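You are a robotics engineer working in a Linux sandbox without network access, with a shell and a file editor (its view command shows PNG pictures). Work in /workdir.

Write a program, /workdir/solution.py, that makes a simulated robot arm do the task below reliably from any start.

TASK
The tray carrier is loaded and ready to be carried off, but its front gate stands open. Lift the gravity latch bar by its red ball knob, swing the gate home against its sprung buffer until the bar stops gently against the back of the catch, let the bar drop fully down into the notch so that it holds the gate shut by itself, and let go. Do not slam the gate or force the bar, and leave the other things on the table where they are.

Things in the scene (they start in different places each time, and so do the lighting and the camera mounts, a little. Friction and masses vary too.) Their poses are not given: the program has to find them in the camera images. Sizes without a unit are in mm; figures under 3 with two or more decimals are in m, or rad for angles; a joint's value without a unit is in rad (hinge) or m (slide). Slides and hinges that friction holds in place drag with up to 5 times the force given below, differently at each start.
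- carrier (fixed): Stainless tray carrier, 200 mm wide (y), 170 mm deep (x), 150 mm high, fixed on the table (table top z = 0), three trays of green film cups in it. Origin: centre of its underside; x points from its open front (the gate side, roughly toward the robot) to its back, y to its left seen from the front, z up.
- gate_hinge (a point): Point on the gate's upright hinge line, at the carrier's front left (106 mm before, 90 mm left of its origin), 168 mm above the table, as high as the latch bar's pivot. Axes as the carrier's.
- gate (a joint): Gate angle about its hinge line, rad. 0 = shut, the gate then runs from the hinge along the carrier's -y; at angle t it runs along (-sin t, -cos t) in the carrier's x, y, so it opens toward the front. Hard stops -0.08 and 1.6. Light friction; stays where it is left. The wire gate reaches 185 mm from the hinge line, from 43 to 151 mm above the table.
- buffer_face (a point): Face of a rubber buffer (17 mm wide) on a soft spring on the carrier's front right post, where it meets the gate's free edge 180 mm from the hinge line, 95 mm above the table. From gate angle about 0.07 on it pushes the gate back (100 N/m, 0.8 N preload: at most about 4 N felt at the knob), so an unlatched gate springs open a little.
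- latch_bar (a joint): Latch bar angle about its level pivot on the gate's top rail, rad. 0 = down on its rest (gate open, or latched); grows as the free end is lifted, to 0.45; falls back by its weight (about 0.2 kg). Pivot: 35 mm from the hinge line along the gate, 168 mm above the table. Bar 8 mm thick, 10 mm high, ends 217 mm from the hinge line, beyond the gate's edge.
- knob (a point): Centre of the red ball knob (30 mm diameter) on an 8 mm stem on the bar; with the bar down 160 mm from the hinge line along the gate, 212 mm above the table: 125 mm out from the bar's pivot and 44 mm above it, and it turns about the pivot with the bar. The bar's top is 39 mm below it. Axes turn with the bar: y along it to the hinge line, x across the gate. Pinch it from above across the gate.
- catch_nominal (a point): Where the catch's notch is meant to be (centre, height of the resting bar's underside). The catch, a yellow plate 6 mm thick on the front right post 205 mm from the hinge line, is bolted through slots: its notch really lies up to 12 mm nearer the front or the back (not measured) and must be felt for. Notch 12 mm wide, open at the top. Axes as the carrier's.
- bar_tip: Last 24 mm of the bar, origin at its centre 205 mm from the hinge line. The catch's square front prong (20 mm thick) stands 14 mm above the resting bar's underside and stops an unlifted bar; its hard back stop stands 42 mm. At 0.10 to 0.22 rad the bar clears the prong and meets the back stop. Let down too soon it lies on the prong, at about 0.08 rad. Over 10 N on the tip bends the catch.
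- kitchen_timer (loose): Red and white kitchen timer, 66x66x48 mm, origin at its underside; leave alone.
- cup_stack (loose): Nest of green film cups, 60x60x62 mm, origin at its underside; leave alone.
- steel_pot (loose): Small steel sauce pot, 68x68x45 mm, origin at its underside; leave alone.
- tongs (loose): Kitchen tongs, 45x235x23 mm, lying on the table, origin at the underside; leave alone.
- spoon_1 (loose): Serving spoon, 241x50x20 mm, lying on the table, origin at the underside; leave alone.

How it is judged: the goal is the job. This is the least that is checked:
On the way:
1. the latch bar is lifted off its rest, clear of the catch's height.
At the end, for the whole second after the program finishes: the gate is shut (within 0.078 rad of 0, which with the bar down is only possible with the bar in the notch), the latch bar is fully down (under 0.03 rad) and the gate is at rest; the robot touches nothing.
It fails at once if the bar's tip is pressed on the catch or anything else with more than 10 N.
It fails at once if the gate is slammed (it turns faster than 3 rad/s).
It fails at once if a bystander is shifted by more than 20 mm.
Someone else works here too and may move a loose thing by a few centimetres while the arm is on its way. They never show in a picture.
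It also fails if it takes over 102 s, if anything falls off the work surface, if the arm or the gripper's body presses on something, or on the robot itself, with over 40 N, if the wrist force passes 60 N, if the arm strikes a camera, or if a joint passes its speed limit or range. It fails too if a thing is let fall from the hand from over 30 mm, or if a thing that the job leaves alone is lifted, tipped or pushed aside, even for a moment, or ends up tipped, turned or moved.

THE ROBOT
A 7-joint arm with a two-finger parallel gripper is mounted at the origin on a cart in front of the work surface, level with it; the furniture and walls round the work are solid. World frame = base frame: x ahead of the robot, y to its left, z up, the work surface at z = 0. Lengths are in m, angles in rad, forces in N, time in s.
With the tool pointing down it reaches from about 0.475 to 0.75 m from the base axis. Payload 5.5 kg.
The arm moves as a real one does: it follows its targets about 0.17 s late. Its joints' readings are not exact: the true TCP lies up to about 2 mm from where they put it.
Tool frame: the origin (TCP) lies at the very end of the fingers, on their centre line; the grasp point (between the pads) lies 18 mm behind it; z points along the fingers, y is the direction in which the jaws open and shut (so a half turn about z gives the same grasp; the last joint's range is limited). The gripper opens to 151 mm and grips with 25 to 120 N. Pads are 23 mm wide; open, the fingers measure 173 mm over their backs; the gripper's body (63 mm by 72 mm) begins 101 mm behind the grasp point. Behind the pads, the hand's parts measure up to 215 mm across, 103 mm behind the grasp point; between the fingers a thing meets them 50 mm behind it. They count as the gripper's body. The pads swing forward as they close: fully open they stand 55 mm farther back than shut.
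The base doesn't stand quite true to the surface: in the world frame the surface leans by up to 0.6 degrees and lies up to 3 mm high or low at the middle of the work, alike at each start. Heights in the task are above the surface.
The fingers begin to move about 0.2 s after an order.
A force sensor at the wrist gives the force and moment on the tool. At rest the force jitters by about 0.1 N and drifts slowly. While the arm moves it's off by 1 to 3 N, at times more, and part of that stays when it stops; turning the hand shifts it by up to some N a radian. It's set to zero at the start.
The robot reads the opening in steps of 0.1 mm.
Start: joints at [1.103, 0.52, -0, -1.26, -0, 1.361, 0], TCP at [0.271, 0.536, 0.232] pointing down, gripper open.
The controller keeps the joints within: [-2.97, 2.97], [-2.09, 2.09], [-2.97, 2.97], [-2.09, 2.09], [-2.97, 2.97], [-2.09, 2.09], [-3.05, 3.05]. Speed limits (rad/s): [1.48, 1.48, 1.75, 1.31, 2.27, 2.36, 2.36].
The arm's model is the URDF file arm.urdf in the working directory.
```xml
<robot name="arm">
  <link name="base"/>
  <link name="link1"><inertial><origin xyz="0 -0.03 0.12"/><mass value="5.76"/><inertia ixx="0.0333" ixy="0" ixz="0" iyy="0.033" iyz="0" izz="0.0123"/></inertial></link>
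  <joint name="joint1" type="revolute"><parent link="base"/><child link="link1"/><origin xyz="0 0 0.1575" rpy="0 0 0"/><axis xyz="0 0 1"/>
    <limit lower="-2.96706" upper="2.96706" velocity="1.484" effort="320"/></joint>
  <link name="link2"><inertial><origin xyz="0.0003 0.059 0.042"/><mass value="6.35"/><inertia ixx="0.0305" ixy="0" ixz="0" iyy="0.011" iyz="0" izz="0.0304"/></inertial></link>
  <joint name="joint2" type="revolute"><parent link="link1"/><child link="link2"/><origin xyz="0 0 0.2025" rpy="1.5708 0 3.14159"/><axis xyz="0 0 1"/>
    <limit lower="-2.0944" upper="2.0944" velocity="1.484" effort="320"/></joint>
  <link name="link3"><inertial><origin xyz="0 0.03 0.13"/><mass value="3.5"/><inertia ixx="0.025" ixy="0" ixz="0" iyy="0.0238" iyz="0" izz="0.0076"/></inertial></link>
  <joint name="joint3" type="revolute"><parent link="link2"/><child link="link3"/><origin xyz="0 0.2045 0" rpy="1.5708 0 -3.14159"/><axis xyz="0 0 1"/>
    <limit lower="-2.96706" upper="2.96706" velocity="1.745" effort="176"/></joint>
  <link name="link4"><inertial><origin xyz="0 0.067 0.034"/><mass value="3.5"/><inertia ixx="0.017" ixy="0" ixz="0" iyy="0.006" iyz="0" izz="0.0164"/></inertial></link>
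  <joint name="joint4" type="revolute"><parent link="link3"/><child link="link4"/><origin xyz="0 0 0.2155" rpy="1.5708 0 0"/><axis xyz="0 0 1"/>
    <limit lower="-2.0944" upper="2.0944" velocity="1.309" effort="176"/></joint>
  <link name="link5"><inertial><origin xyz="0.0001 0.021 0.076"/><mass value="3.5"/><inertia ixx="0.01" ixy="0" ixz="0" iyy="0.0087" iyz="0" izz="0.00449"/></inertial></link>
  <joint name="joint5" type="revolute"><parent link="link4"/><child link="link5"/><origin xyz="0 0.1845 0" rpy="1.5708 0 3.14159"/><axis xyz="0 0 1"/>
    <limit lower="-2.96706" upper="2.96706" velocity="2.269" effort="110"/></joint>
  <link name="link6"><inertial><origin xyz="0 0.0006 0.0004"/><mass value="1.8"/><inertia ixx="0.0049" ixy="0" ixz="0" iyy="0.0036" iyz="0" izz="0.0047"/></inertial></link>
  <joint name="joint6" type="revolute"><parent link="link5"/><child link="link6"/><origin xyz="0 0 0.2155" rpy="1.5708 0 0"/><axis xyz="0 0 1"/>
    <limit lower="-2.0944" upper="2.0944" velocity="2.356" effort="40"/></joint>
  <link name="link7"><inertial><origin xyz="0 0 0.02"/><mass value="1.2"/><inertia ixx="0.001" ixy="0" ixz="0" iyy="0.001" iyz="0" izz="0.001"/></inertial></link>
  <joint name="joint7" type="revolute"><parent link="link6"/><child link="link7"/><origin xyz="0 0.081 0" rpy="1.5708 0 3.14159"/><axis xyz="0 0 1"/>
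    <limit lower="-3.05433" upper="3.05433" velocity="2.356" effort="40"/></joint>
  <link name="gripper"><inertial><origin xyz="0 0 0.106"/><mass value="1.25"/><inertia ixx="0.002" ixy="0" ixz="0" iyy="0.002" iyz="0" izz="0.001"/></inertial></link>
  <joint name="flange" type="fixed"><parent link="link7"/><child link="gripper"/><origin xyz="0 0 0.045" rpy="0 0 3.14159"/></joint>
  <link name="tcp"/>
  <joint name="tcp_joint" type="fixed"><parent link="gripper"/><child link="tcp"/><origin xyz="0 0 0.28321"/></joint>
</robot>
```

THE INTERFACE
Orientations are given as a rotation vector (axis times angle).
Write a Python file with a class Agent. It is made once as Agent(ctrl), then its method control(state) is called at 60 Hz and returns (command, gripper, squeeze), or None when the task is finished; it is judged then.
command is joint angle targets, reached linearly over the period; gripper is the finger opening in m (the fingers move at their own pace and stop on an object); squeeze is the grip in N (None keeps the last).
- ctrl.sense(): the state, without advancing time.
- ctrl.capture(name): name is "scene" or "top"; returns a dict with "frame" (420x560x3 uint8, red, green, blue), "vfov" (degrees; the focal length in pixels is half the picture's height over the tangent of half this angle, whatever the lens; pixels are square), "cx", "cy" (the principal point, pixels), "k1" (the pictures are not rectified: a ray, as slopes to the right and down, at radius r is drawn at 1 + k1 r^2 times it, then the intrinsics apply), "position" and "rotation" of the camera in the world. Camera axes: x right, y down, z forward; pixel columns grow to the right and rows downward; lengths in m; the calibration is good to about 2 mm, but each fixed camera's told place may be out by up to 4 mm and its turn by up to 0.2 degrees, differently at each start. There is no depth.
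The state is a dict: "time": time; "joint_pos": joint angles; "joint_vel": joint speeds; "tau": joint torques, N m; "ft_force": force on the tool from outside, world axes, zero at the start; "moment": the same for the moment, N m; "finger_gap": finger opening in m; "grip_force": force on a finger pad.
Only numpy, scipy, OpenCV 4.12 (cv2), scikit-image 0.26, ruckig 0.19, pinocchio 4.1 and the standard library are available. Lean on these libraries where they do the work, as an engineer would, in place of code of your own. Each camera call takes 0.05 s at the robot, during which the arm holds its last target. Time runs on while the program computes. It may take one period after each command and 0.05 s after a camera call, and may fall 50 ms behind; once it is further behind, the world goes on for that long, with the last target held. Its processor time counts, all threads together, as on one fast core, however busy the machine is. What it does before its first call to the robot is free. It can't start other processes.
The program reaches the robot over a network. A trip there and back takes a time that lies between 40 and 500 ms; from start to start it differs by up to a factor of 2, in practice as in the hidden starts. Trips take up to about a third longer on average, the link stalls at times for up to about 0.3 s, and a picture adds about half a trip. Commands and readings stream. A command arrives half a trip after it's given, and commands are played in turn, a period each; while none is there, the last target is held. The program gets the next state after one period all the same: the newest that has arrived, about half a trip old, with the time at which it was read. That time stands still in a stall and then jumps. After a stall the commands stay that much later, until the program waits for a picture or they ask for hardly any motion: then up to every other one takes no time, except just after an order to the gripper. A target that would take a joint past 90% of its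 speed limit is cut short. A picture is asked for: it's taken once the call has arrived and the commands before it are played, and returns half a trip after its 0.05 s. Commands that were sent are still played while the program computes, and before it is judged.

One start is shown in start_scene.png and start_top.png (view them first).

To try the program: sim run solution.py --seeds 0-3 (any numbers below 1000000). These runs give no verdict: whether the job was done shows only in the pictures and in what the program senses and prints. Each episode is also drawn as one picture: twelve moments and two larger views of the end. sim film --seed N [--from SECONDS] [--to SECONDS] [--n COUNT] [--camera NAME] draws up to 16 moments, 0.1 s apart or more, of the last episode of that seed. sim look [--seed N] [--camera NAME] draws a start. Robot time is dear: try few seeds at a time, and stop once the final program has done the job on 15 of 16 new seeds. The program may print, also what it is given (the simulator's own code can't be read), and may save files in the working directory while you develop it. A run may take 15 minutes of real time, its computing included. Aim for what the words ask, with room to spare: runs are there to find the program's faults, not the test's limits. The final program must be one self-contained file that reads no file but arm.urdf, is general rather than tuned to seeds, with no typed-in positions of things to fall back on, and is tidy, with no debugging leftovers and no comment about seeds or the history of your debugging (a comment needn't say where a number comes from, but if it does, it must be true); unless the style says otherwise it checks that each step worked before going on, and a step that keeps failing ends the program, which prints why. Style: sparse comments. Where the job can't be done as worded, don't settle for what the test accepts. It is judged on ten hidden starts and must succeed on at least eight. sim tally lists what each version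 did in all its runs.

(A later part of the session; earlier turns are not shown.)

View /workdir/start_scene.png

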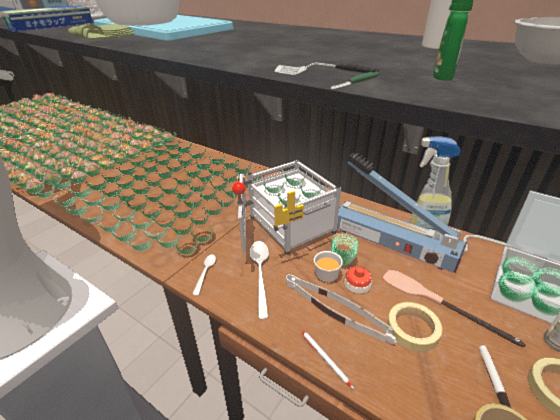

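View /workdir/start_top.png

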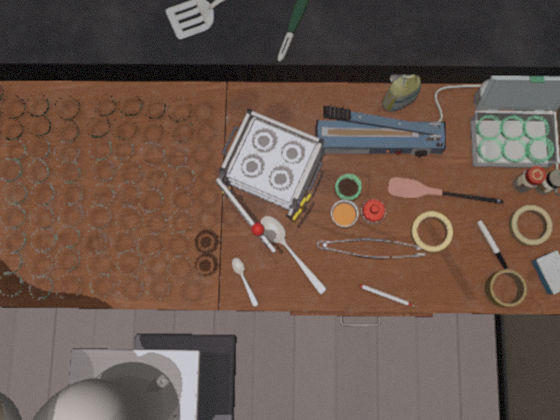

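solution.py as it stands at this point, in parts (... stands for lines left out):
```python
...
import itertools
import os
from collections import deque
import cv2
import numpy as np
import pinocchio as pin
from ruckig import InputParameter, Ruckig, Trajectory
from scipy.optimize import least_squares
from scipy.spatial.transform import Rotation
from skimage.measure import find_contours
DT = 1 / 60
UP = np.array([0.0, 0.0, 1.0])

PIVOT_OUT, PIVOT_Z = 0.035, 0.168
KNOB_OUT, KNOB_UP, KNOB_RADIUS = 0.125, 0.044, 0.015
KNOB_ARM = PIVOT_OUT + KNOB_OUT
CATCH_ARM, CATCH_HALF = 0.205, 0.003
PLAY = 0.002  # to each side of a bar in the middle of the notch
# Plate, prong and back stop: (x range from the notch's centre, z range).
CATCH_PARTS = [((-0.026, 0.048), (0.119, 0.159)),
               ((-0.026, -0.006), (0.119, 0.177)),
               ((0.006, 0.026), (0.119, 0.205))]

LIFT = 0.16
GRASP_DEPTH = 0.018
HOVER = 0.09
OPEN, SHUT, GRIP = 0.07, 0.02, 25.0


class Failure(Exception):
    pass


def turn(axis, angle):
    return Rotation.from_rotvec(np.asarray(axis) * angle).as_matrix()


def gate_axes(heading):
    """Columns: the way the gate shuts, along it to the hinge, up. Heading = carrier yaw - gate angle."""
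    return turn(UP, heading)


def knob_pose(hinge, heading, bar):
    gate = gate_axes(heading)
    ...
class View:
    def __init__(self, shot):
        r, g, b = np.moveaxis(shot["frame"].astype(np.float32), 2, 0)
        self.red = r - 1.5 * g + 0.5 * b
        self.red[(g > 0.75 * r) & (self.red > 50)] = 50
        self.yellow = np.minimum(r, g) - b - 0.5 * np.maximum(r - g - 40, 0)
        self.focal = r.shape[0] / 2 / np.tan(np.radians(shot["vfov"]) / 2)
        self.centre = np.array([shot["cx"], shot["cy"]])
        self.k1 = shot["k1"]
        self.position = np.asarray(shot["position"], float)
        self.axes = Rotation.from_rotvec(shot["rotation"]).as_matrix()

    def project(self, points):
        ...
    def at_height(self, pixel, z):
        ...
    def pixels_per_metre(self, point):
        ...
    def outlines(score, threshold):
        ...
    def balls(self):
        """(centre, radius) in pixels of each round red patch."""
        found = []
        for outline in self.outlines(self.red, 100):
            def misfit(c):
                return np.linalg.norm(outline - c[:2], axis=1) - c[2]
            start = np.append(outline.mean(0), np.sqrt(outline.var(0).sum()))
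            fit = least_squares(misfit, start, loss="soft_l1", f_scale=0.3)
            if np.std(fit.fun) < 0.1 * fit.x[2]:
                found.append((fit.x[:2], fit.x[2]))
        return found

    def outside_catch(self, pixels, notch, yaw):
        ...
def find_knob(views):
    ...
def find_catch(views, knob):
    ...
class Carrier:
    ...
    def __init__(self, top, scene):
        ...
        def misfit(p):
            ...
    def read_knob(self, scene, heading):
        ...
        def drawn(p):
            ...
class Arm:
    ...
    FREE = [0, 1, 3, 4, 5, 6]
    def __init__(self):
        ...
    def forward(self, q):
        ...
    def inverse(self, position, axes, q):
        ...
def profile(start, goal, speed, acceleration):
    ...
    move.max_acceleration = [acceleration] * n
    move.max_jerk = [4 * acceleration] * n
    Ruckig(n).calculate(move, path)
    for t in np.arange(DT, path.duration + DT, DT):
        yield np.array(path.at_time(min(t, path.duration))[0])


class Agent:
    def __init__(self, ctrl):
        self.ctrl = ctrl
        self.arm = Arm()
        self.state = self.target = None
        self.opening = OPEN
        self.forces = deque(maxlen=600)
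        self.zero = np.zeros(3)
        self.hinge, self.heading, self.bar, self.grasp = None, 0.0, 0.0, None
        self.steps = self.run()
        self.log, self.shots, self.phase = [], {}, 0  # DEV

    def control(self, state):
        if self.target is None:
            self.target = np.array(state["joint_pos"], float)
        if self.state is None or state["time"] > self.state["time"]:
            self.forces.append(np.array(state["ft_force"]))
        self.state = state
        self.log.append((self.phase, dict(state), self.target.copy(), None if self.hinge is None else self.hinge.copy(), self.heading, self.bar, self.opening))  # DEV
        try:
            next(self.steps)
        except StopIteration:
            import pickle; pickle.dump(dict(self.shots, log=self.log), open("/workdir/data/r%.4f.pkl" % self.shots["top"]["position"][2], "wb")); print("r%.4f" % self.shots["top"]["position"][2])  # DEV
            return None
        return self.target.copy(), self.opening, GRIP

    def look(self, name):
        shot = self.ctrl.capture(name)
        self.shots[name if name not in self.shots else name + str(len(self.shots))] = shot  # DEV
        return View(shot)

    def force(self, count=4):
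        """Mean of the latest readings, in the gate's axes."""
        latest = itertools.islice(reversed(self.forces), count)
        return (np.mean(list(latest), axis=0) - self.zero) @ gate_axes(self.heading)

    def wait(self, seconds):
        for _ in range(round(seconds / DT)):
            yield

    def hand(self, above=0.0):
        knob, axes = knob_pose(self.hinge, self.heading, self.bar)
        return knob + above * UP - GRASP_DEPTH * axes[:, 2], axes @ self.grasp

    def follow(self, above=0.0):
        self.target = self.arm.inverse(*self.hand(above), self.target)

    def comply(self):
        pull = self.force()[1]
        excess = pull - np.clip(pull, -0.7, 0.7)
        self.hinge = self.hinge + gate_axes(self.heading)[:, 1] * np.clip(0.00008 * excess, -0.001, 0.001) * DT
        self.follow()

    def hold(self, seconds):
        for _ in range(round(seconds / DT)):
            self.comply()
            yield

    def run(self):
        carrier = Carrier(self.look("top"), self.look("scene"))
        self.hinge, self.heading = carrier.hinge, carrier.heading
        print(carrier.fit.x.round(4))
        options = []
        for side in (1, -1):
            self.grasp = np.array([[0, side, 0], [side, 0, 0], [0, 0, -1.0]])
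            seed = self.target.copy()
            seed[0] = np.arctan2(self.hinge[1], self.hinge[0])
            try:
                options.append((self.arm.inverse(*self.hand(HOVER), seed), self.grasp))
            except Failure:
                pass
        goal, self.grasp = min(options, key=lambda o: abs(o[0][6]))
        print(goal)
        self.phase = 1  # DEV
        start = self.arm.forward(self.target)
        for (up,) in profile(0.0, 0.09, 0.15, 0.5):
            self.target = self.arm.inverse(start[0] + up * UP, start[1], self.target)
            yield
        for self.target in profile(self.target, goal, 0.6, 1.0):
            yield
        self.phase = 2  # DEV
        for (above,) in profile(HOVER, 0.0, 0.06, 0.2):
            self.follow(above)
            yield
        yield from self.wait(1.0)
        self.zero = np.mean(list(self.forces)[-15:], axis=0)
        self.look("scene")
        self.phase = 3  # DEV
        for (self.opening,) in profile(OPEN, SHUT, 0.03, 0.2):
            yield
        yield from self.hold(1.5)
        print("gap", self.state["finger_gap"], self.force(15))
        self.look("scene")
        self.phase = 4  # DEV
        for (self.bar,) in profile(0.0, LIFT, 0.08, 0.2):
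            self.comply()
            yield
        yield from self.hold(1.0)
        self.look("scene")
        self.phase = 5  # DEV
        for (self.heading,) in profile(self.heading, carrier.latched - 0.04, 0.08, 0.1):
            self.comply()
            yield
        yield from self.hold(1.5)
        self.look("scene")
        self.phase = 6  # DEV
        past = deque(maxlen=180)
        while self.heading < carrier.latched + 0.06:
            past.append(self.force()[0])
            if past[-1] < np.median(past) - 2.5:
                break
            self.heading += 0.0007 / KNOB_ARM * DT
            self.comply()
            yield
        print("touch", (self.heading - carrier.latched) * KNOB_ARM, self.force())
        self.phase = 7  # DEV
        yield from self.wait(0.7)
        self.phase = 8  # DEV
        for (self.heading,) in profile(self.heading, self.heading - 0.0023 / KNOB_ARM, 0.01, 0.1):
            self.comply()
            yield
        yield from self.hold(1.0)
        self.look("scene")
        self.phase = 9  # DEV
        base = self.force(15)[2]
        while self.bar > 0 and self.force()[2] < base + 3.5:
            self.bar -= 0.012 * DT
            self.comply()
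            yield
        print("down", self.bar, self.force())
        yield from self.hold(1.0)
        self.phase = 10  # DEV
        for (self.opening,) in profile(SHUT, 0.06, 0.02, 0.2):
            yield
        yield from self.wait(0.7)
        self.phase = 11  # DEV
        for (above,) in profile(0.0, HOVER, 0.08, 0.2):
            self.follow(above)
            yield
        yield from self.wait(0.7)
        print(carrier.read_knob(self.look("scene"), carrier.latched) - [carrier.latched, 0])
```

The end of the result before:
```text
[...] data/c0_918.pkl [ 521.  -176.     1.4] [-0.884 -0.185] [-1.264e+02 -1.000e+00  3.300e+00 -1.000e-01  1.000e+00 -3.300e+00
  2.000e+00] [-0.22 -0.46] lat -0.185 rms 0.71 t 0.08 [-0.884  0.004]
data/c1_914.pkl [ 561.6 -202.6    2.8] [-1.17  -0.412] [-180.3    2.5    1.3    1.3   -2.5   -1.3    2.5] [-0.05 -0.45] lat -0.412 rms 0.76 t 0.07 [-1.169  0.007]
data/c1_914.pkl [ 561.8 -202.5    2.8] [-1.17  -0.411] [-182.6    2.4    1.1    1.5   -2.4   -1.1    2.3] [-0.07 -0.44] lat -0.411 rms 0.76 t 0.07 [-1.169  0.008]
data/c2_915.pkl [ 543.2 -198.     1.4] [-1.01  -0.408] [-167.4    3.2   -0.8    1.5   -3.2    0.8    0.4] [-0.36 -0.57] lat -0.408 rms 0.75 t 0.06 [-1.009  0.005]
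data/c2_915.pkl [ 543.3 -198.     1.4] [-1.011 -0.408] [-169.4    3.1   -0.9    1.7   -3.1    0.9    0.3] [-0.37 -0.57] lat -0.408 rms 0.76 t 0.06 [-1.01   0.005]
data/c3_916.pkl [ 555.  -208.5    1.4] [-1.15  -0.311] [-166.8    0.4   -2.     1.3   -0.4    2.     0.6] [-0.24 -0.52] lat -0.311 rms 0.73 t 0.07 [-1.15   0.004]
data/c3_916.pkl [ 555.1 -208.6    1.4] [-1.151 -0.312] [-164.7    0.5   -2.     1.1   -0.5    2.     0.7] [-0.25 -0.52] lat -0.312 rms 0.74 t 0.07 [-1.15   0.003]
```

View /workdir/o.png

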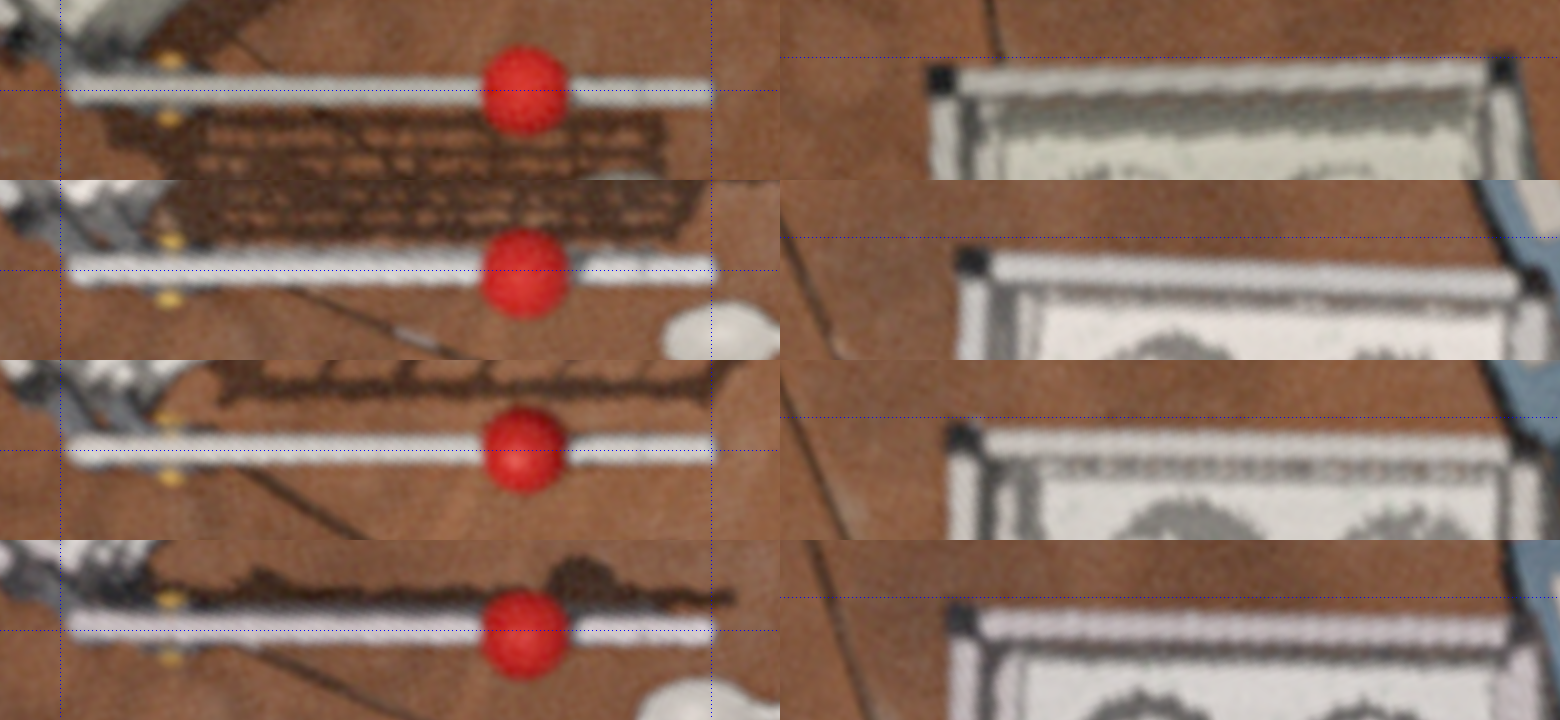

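```bash
cd /workdir; cat > pl.py <<'E'
import pickle,sys,cv2,numpy as np
from solution import Arm,gate_axes,knob_pose
def load(f):
    d=pickle.load(open(f,'rb'));L=[l for l in d['log'] if l[3] is not None];A=Arm()
    R=dict(ph=np.array([l[0] for l in L]),t=np.array([l[1]['time'] for l in L]),head=np.array([l[4] for l in L]),bar=np.array([l[5] for l in L]),H=np.array([l[3] for l in L]),gap=np.array([l[1]['finger_gap'] for l in L]),grip=np.array([l[1]['grip_force'] for l in L]))
    G=np.array([gate_axes(h) for h in R['head']]);F=np.array([l[1]['ft_force'] for l in L]);M=np.array([l[1]['moment'] for l in L])
    i=np.where(R['ph']==3)[0][0];F=F-F[i-15:i].mean(0);M=M-M[i-15:i].mean(0)
    R['F']=np.einsum('ni,nij->nj',F,G);R['M']=np.einsum('ni,nij->nj',M,G)
    P=np.array([A.forward(np.array(l[1]['joint_pos']))[0] for l in L]);C=np.array([A.forward(l[2])[0] for l in L])
    R['P']=P;R['G']=G;R['E']=np.einsum('ni,nij->nj',C-P,G)*1e3;R['dH']=np.einsum('ni,nij->nj',R['H']-R['H'][0],G)*1e3
    return d,R
def panel(t,Y,ph,name,lim=None,W=1800,Hh=260):
    im=np.full((Hh,W,3),255,np.uint8);Y=np.reshape(Y,(len(t),-1));lo,hi=lim or (Y.min()-1e-6,Y.max()+1e-6)
    X=(t-t[0])/(t[-1]-t[0])*(W-50)+45;y=lambda v:Hh-12-(v-lo)/(hi-lo)*(Hh-24)
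    st=10**np.floor(np.log10((hi-lo)/2));st*=1 if (hi-lo)/st<12 else 2
    for v in np.arange(np.ceil(lo/st)*st,hi,st):cv2.line(im,(45,int(y(v))),(W,int(y(v))),(220,)*3);cv2.putText(im,'%.3g'%round(v,6),(0,int(y(v))+4),0,.4,(0,0,0))
    for i in np.where(np.diff(ph))[0]:cv2.line(im,(int(X[i]),0),(int(X[i]),Hh),(150,)*3);cv2.putText(im,'%d@%.0f'%(ph[i+1],t[i]),(int(X[i]),Hh-2),0,.4,(0,0,0))
    for k,c in zip(range(Y.shape[1]),[(0,0,255),(0,150,0),(255,0,0)]):cv2.polylines(im,[np.c_[X,y(Y[:,k])].astype(np.int32)],0,c)
    cv2.putText(im,name,(50,14),0,.5,(0,0,0));return im
if __name__=='__main__':
    if len(sys.argv)==2:
        d,R=load(sys.argv[1]);t=R['t'];ph=R['ph']
        cv2.imwrite('o.png',np.vstack([panel(t,R['F'],ph,'F tang(r) rad(g) up(b)',Hh=420),panel(t,R['M'],ph,'M'),panel(t,R['E'],ph,'cmd-meas mm',(-1,1)),panel(t,R['dH'],ph,'dH'),panel(t,np.c_[R['gap']*1e3,R['grip']],ph,'gap grip',(0,60))]))
        S=[cv2.resize(v['frame'][140:250,180:320],None,fx=4,fy=4,interpolation=cv2.INTER_CUBIC) for k,v in d.items() if k.startswith('scene')][1:]
        S+=[S[0]*0]*(-len(S)%3);cv2.imwrite('s.png',np.vstack([np.hstack(S[i:i+3]) for i in range(0,len(S),3)])[...,::-1])
    else:
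        o=[]
        for f in sys.argv[1:]:
            d,R=load(f);m=R['ph']>=3;o.append(panel(R['t'][m],R['F'][m],R['ph'][m],f,(-8,6),Hh=300))
        cv2.imwrite('o.png',np.vstack(o))
E
sim run solution.py --seeds 0; python3 pl.py $(ls -t data/r*.pkl | head -1)
```

View /workdir/o.png

View /workdir/s.png

```text
seed 0: ran (64.09 s, 0.05 s of it while the program computed)
  peaks (forces smoothed over 0.04 s; joint_speed as a share of its limit): {'wrist_N': 8.21, 'joint_speed': 0.4}
  printed:
    [ 0.5618 -0.2026  0.0028 -1.1705 -0.412  -0.181   0.0024  0.0012  0.0014
     -0.0024 -0.0012  0.0023 -0.031  -0.4422]
    [-5.68743863e-01  2.36746779e-01  8.72882794e-06 -1.51581242e+00
     -3.22348210e-06  1.38903080e+00 -9.69057118e-01]
    gap 0.028024 [-0.66864685 -0.88840966  6.10458219]
    touch 0.0009266666666644419 [-7.79408347  1.06246644 -2.00094976]
    down -2.5460861717563343e-15 [-4.83658359 -0.89173405 -1.60777223]
    [-0.00508681 -0.00122736]
    r1.4338
seed 0 drawn, picture: /workdir/pics/film_5_0.png
1 run
```

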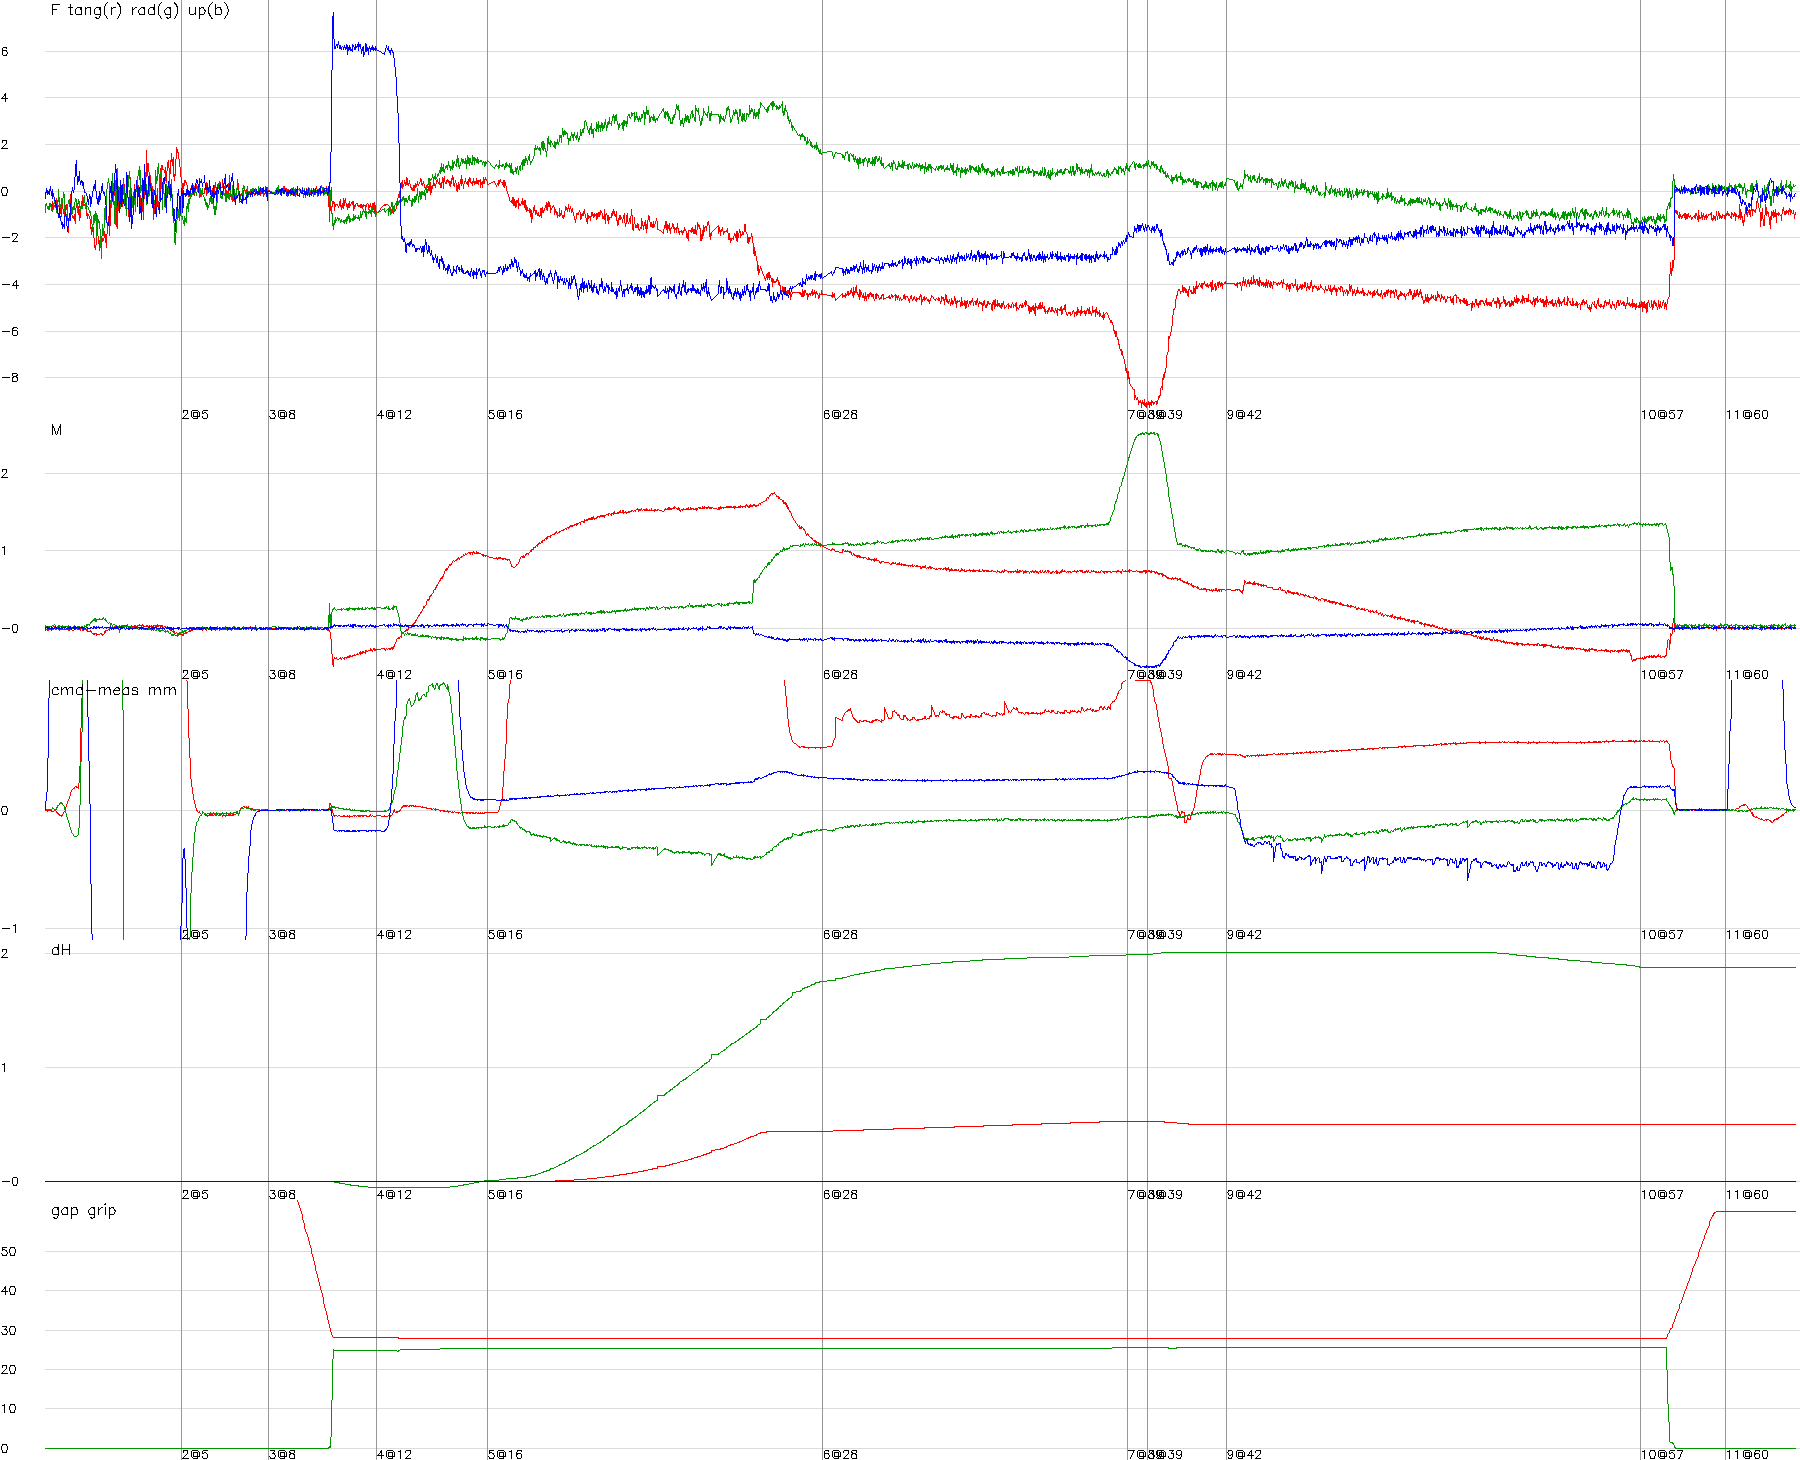

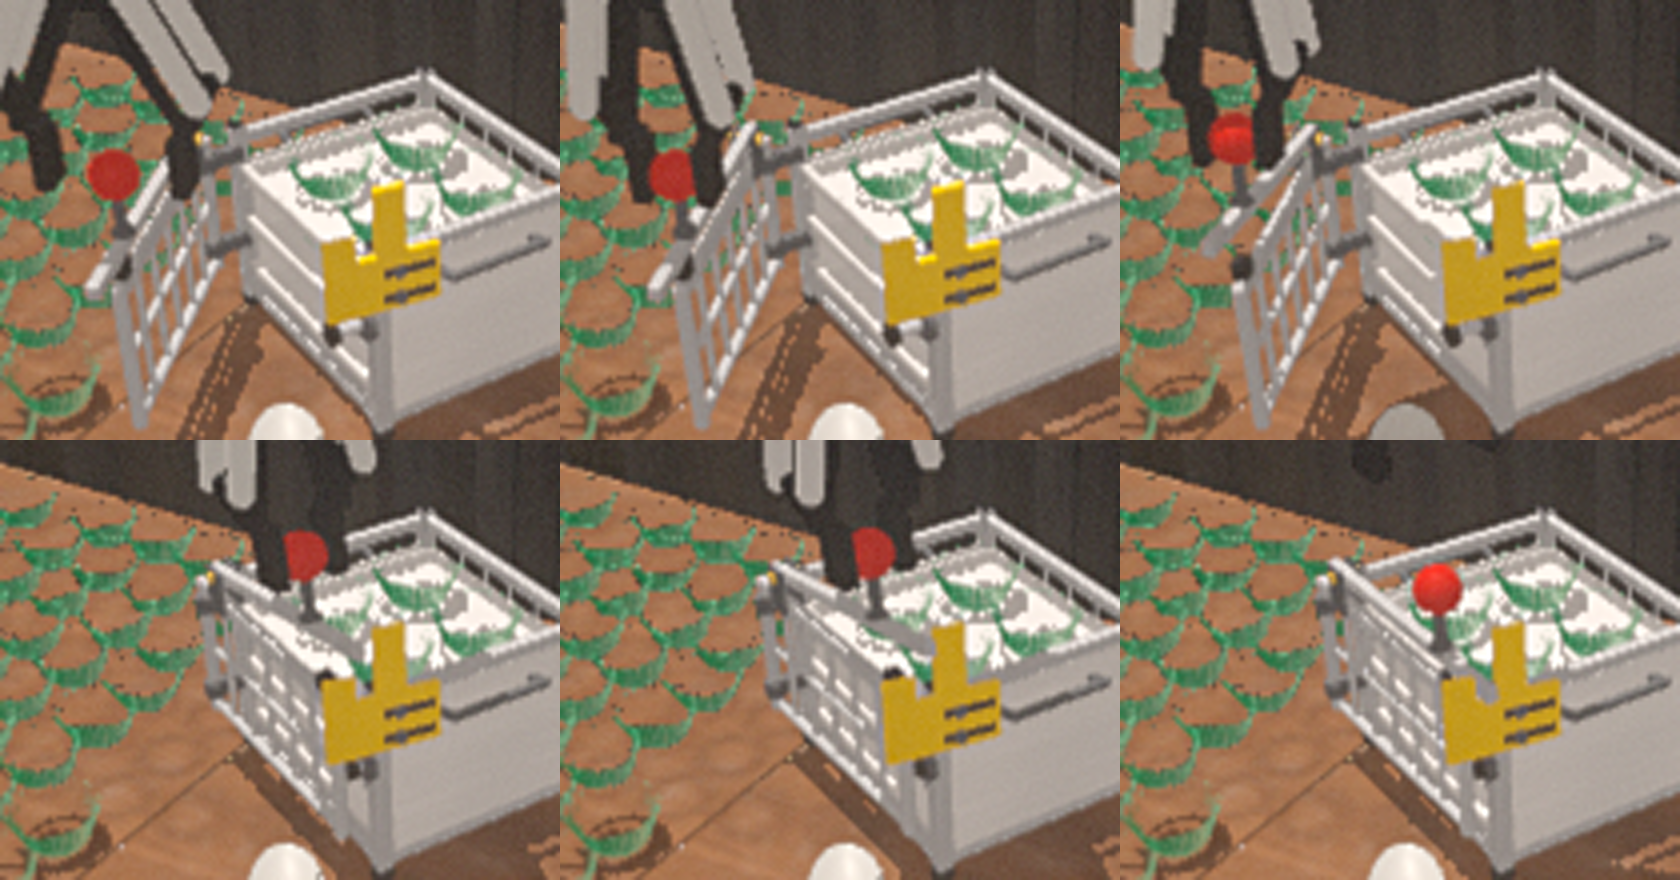

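```bash
cd /workdir; python3 - <<'E'
s=open('solution.py').read()
s=s.replace('''        self.red[(g > 0.75 * r) & (self.red > 50)] = 50\n''','').replace("self.outlines(self.red, 100)","self.outlines(self.red, 80)")
s=s.replace("PLAY = 0.002  # to each side of a bar in the middle of the notch\n","")
s=s.replace('''LIFT = 0.16
GRASP_DEPTH = 0.018
HOVER = 0.09
OPEN, SHUT, GRIP = 0.07, 0.02, 25.0
''','''LIFT = 0.16
HOVER = 0.09
GRASP_DEPTH = 0.022
OPEN, NEAR, PINCH, SHUT, GRIP = 0.07, 0.04, 0.027, 0.02, 25.0
PAD_SWING = 0.16  # forward travel of the pads for each unit of closing, near the knob's width

SEARCH = 0.055  # the back stop is felt for within this gate angle of where it was seen
CREEP = 0.0007 / KNOB_ARM
BACK_OFF = 0.002 / KNOB_ARM
TOUCH, BLOCKED = 2.2, 11.0
# (bar angle, rate) on the way down: slow where the prong or the rest may be met.
LOWERING = [(0.108, 0.04), (0.065, 0.005), (0.02, 0.03), (-0.035, 0.006)]
DOWN = 0.03
LAST_START, LAST_FEEL, DEADLINE = 35.0, 68.0, 94.0
''')
s=s.replace('''"""Columns: the way the gate shuts, along it to the hinge, up. Heading = carrier yaw - gate angle."""''','''"""Columns: the way the gate shuts, along it to the hinge, up. The heading grows as the gate shuts."""''')
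s=s[:s.index('class Agent')]+'''class Agent:
    def __init__(self, ctrl):
        self.ctrl = ctrl
        self.arm = Arm()
        self.state = self.target = None
        self.fresh = True
        self.opening = OPEN
        self.forces = deque(maxlen=15)
        self.zero = np.zeros(3)
        self.hinge, self.heading, self.bar = None, 0.0, 0.0
        self.grasp, self.depth, self.above = None, GRASP_DEPTH, HOVER
        self.steps = self.run()
        self.log, self.shots, self.phase = [], {}, 0  # DEV

    def control(self, state):
        if self.target is None:
            self.target = np.array(state["joint_pos"], float)
        self.fresh = self.state is None or state["time"] > self.state["time"]
        if self.fresh:
            self.forces.append(np.array(state["ft_force"]))
        self.state = state
        self.log.append((self.phase, dict(state), self.target.copy(), None if self.hinge is None else self.hinge.copy(), self.heading, self.bar, self.opening))  # DEV
        try:
            next(self.steps)
        except StopIteration:
            import pickle; n = "r%.5f" % self.shots["top"]["position"][2]; pickle.dump(dict(self.shots, log=self.log), open("/workdir/data/%s.pkl" % n, "wb")); print(n)  # DEV
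            return None
        return self.target.copy(), self.opening, GRIP

    def run(self):
        carrier = None
        for _ in range(3):
            try:
                if self.hinge is None:
                    carrier = Carrier(self.look("top"), self.look("scene"))
                    print(carrier.fit.x.round(4), np.median(abs(carrier.fit.fun)).round(2))  # DEV
                    yield from self.approach(carrier)
                else:
                    yield from self.realign(carrier)
                yield from self.pinch()
                yield from self.lift()
                yield from self.swing(carrier.latched - SEARCH)
                yield from self.latch(carrier.latched + SEARCH)
                yield from self.let_go()
                self.inspect(carrier)
                print("The gate is shut and the bar is down in the notch.")
                return
            except Failure as failure:
                print(f"Failed at {self.state['time']:.1f} s: {failure}.")
            yield from self.recover()
            if self.state["time"] > LAST_START:
                break
        print("Giving up.")

    def look(self, name):
        shot = self.ctrl.capture(name)
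        self.shots[name if name not in self.shots else name + str(len(self.shots))] = shot  # DEV
        return View(shot)

    def force(self, count=4):
        """Mean of the latest readings, in the gate's axes."""
        return (np.mean(list(self.forces)[-count:], axis=0) - self.zero) @ gate_axes(self.heading)

    def holding(self):
        return abs(self.state["finger_gap"] - 2 * KNOB_RADIUS) < 0.005 and self.state["grip_force"] > GRIP / 2

    def hand(self):
        knob, axes = knob_pose(self.hinge, self.heading, self.bar)
        return knob + self.above * UP - self.depth * axes[:, 2], axes @ self.grasp

    def follow(self):
        self.target = self.arm.inverse(*self.hand(), self.target)

    def carry(self):
        """One period with the knob in hand; the hinge estimate gives way to force along the gate."""
        if not self.holding():
            raise Failure("the knob is not between the pads")
        if self.fresh:
            pull = self.force()[1]
            give = np.clip(0.00011 * (pull - np.clip(pull, -0.7, 0.7)), -0.001, 0.001)
            self.hinge = self.hinge + gate_axes(self.heading)[:, 1] * give * DT
        self.follow()
        yield

    def hold(self, seconds):
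        for _ in range(round(seconds / DT)):
            yield from self.carry()

    def wait(self, seconds):
        for _ in range(round(seconds / DT)):
            yield

    def settle(self):
        for _ in range(round(3 / DT)):
            yield
            if self.fresh and np.abs(self.state["joint_pos"] - self.target).max() < 0.002:
                return
        raise Failure("the arm did not reach its target")

    def approach(self, carrier):
        self.phase = 1  # DEV
        knob, axes = knob_pose(carrier.hinge, carrier.heading, 0)
        guess = np.r_[np.arctan2(knob[1], knob[0]), self.target[1:]]
        across = axes[:, 0] @ self.arm.forward(guess)[1][:, 1]
        side = 1 if across > 0 else -1
        self.grasp = np.array([[0, side, 0], [side, 0, 0], [0, 0, -1.0]])
        goal = self.arm.inverse(knob + (HOVER - GRASP_DEPTH) * UP, axes @ self.grasp, guess)
        self.hinge, self.heading = carrier.hinge, carrier.heading
        position, attitude = self.arm.forward(self.target)
        for (rise,) in profile(0.0, HOVER, 0.15, 0.5):
            self.target = self.arm.inverse(position + rise * UP, attitude, self.target)
            yield
        for self.target in profile(self.target, goal, 0.6, 1.0):
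            yield
        yield from self.settle()

    def realign(self, carrier):
        self.heading, bar = carrier.read_knob(self.look("scene"), self.heading)
        self.hinge, self.bar, self.depth = carrier.hinge, max(bar, 0.0), GRASP_DEPTH
        for self.target in profile(self.target, self.arm.inverse(*self.hand(), self.target), 0.3, 1.0):
            yield
        yield from self.settle()

    def pinch(self):
        self.phase = 2  # DEV
        self.zero = np.mean(self.forces, axis=0)
        for (self.above,) in profile(HOVER, 0.0, 0.05, 0.2):
            if self.force()[2] > BLOCKED:
                raise Failure("the fingers met something on the way down")
            self.follow()
            yield
        yield from self.settle()
        yield from self.wait(0.5)
        self.zero = np.mean(self.forces, axis=0)
        self.phase = 3  # DEV
        for (self.opening,) in profile(OPEN, NEAR, 0.03, 0.2):
            yield
        # The hand rises as the pads swing forward, so they do not press the bar onto its rest.
        for (self.opening,) in profile(NEAR, PINCH, 0.01, 0.2):
            self.depth = GRASP_DEPTH - PAD_SWING * (NEAR - self.opening)
            self.follow()
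            yield
        self.opening = SHUT
        yield from self.wait(0.5)
        for _ in range(round(1.5 / DT)):
            if self.holding():
                return
            yield
        raise Failure("the fingers missed the knob")

    def lift(self):
        self.phase = 4  # DEV
        for (self.bar,) in profile(self.bar, LIFT, 0.08, 0.2):
            if self.force()[2] < -BLOCKED:
                raise Failure("the bar does not lift freely")
            yield from self.carry()
        yield from self.hold(0.6)
        risen = self.arm.forward(np.array(self.state["joint_pos"]))[0][2]
        if risen < self.hand()[0][2] - 0.004:
            raise Failure("the bar did not come up")

    def swing(self, heading):
        self.phase = 5  # DEV
        for (self.heading,) in profile(self.heading, heading, 0.09, 0.1):
            if self.force()[0] < -BLOCKED:
                raise Failure("something blocks the gate")
            yield from self.carry()
        yield from self.hold(0.6)

    def latch(self, limit):
        for _ in range(3):
            yield from self.feel_back_stop(limit)
            yield from self.ease_gate()
            yield from self.lower()
            print(f"bar {self.bar:.4f} force {self.force().round(1)} t {self.state['time']:.1f}")  # DEV
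            if self.bar < DOWN:
                return
            if self.state["time"] > LAST_FEEL:
                break
            print("The bar came down on the catch; feeling for the notch again.")
            yield from self.lift()
        raise Failure("the bar does not go down into the notch")

    def feel_back_stop(self, limit):
        """Creep on until the force rises faster than the buffer can make it, and stays up at rest."""
        self.phase = 6  # DEV
        recent = deque([self.force(15)[0]] * 60, maxlen=180)
        while self.heading < limit and self.state["time"] < DEADLINE:
            if self.fresh:
                free = np.median(recent)
                if self.force()[0] < free - TOUCH:
                    self.phase = 7  # DEV
                    yield from self.hold(0.5)
                    if self.force(10)[0] < free - TOUCH:
                        print(f"touch {(self.heading - limit + SEARCH) * 160:.1f} mm, push {free - self.force(10)[0]:.1f} N, free {free:.1f}")  # DEV
                        return
                recent.append(self.force()[0])
                self.heading += CREEP * DT
            yield from self.carry()
        raise Failure("the back of the catch was not felt")

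    def ease_gate(self):
        self.phase = 8  # DEV
        for (self.heading,) in profile(self.heading, self.heading - BACK_OFF, 0.02, 0.1):
            yield from self.carry()
        yield from self.hold(0.8)

    def lower(self):
        """Let the bar down until something takes its weight."""
        self.phase = 9  # DEV
        recent = deque([self.force(15)[2]] * 60, maxlen=120)
        for angle, rate in LOWERING:
            while self.bar > angle:
                if self.state["time"] > DEADLINE:
                    raise Failure("time is running out")
                if self.fresh:
                    free = np.median(recent)
                    if self.force()[2] > free + TOUCH:
                        yield from self.hold(0.4)
                        if self.force(10)[2] > free + TOUCH / 2:
                            return
                    recent.append(self.force()[2])
                    self.bar -= rate * DT
                yield from self.carry()

    def let_go(self):
        self.phase = 10  # DEV
        for (self.opening,) in profile(self.opening, OPEN, 0.02, 0.2):
            yield
        for _ in range(round(1.5 / DT)):
            if self.state["finger_gap"] > OPEN - 0.005:
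                break
            yield
        else:
            raise Failure("the fingers did not open")
        self.phase = 11  # DEV
        for (self.above,) in profile(self.above, HOVER, 0.08, 0.2):
            self.follow()
            yield
        yield from self.settle()

    def inspect(self, carrier):
        heading, bar = carrier.read_knob(self.look("scene"), carrier.latched)
        print(f"seen {heading - carrier.latched:.3f} {bar:.3f}")  # DEV
        if abs(heading - carrier.latched) > 0.04 or bar > DOWN:
            raise Failure("the picture does not show the bar in the notch")

    def recover(self):
        """Put the bar down if it is in hand, and get clear."""
        if self.hinge is None:
            yield from self.wait(0.3)
            return
        try:
            if self.holding():
                yield from self.ease_gate()
                yield from self.lower()
        except Failure as failure:
            print(f"While putting the bar down: {failure}.")
        try:
            yield from self.let_go()
        except Failure as failure:
            print(f"While getting clear: {failure}.")
'''
open('solution.py','w').write(s)
E
cat > tl.py <<'E'
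from solution import *
import pickle
d=pickle.load(open('data/c1_914.pkl','rb'))
for s in range(10,30):
    o=[]
    V=[View(dict(d[c],frame=cv2.imread(f'looks/{c}_{s}.png')[...,::-1])) for c in ('top','scene')]
    for v in V:
        b=min(v.balls(),key=lambda b:np.linalg.norm(b[0]-[220,220]));y=v.outlines(v.yellow,75);yy=min(y,key=lambda o:np.linalg.norm(o.mean(0)-[285,205]))
        x0,y0=yy.mean(0).astype(int)
        o+=[len(v.balls()),b[0].round(),round(b[1],2),round(v.red[int(b[0][1]),int(b[0][0])]),len(y),len(yy),round(np.percentile(v.yellow[y0-15:y0+15,x0-15:x0+15],95)),'|']
    print(s,*o)
E
python3 tl.py;  sim run solution.py --seeds 11,22; python3 pl.py $(ls -t data/r*.pkl | head -2)
```

View /workdir/o.png

```text
10 2 [237. 232.] 6.49 140 1 97 119 | 2 [219. 185.] 6.41 170 3 208 190 |
11 2 [213. 260.] 6.55 148 1 103 117 | 3 [195. 188.] 6.36 152 1 214 154 |
12 2 [242. 242.] 6.34 142 1 92 128 | 2 [216. 188.] 5.64 128 2 169 129 |
13 2 [237. 225.] 6.6 140 1 101 101 | 3 [211. 178.] 6.48 188 2 222 136 |
14 2 [258. 244.] 6.57 166 1 95 119 | 4 [224. 202.] 6.65 178 1 204 150 |
15 2 [221. 232.] 6.48 122 1 98 115 | 2 [199. 183.] 6.19 201 2 218 179 |
16 2 [212. 245.] 6.48 144 1 100 125 | 3 [190. 183.] 6.03 196 2 217 141 |
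17 2 [240. 235.] 6.55 128 1 96 103 | 3 [213. 189.] 6.4 204 3 218 157 |
18 2 [228. 237.] 6.52 139 1 99 121 | 2 [206. 197.] 6.36 168 3 228 143 |
19 2 [240. 253.] 6.27 129 1 92 109 | 3 [211. 200.] 6.43 172 2 211 149 |
20 1 [234. 253.] 6.48 144 1 99 118 | 3 [200. 196.] 6.59 186 2 218 255 |
21 2 [205. 247.] 6.36 136 1 92 106 | 3 [200. 182.] 6.13 186 3 216 164 |
22 2 [270. 243.] 6.29 138 1 94 126 | 2 [237. 197.] 6.35 175 2 228 111 |
23 2 [248. 237.] 6.42 143 1 95 111 | 3 [228. 189.] 6.52 143 3 199 160 |
24 2 [242. 247.] 6.44 130 1 92 103 | 4 [196. 202.] 6.65 188 2 226 132 |
25 2 [247. 237.] 6.64 147 1 100 102 | 2 [225. 203.] 6.48 162 2 234 143 |
26 2 [250. 245.] 6.45 143 1 90 99 | 2 [219. 196.] 6.63 192 2 194 142 |
27 2 [243. 228.] 6.32 156 1 96 110 | 4 [222. 187.] 6.51 198 4 216 167 |
28 2 [210. 241.] 6.62 153 1 103 114 | 2 [195. 186.] 6.24 163 2 223 104 |
29 2 [251. 248.] 6.52 161 1 98 111 | 2 [215. 202.] 6.52 207 3 229 155 |
seed 11: ran (77.28 s, 0.07 s of it while the program computed)
  peaks (forces smoothed over 0.04 s; joint_speed as a share of its limit): {'wrist_N': 3.89, 'joint_speed': 0.4}
  printed:
    [ 5.3540e-01 -1.8690e-01  1.4000e-03 -1.3699e+00 -4.8200e-01 -1.0290e-01
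     -5.0000e-04 -3.0000e-04  1.7000e-03  5.0000e-04  3.0000e-04  2.0000e-04
     -3.9560e-01 -4.8940e-01] 0.41
    touch 6.1 mm, push 3.2 N, free 1.1
    bar -0.0126 force [0.6 1.7 3.7] t 70.6
    seen -0.008 -0.002
    The gate is shut and the bar is down in the notch.
    r1.42813
seed 22: ran (72.63 s, 0.07 s of it while the program computed)
  peaks (forces smoothed over 0.04 s; joint_speed as a share of its limit): {'wrist_N': 4.57, 'joint_speed': 0.4}
  printed:
    [ 5.230e-01 -2.199e-01  1.300e-03 -7.246e-01 -2.574e-01 -1.438e-01
      2.100e-03  2.000e-04  9.000e-04 -2.100e-03 -2.000e-04  8.000e-04
     -6.540e-02 -4.060e-01] 0.38
    touch 5.8 mm, push 3.1 N, free -1.0
    bar -0.0080 force [-1.2  1.9  3.4] t 65.6
    seen -0.006 -0.006
    The gate is shut and the bar is down in the notch.
    r1.46317
seed 11 drawn, picture: /workdir/pics/film_7_11.png
seed 22 drawn, picture: /workdir/pics/film_7_22.png
2 run
```

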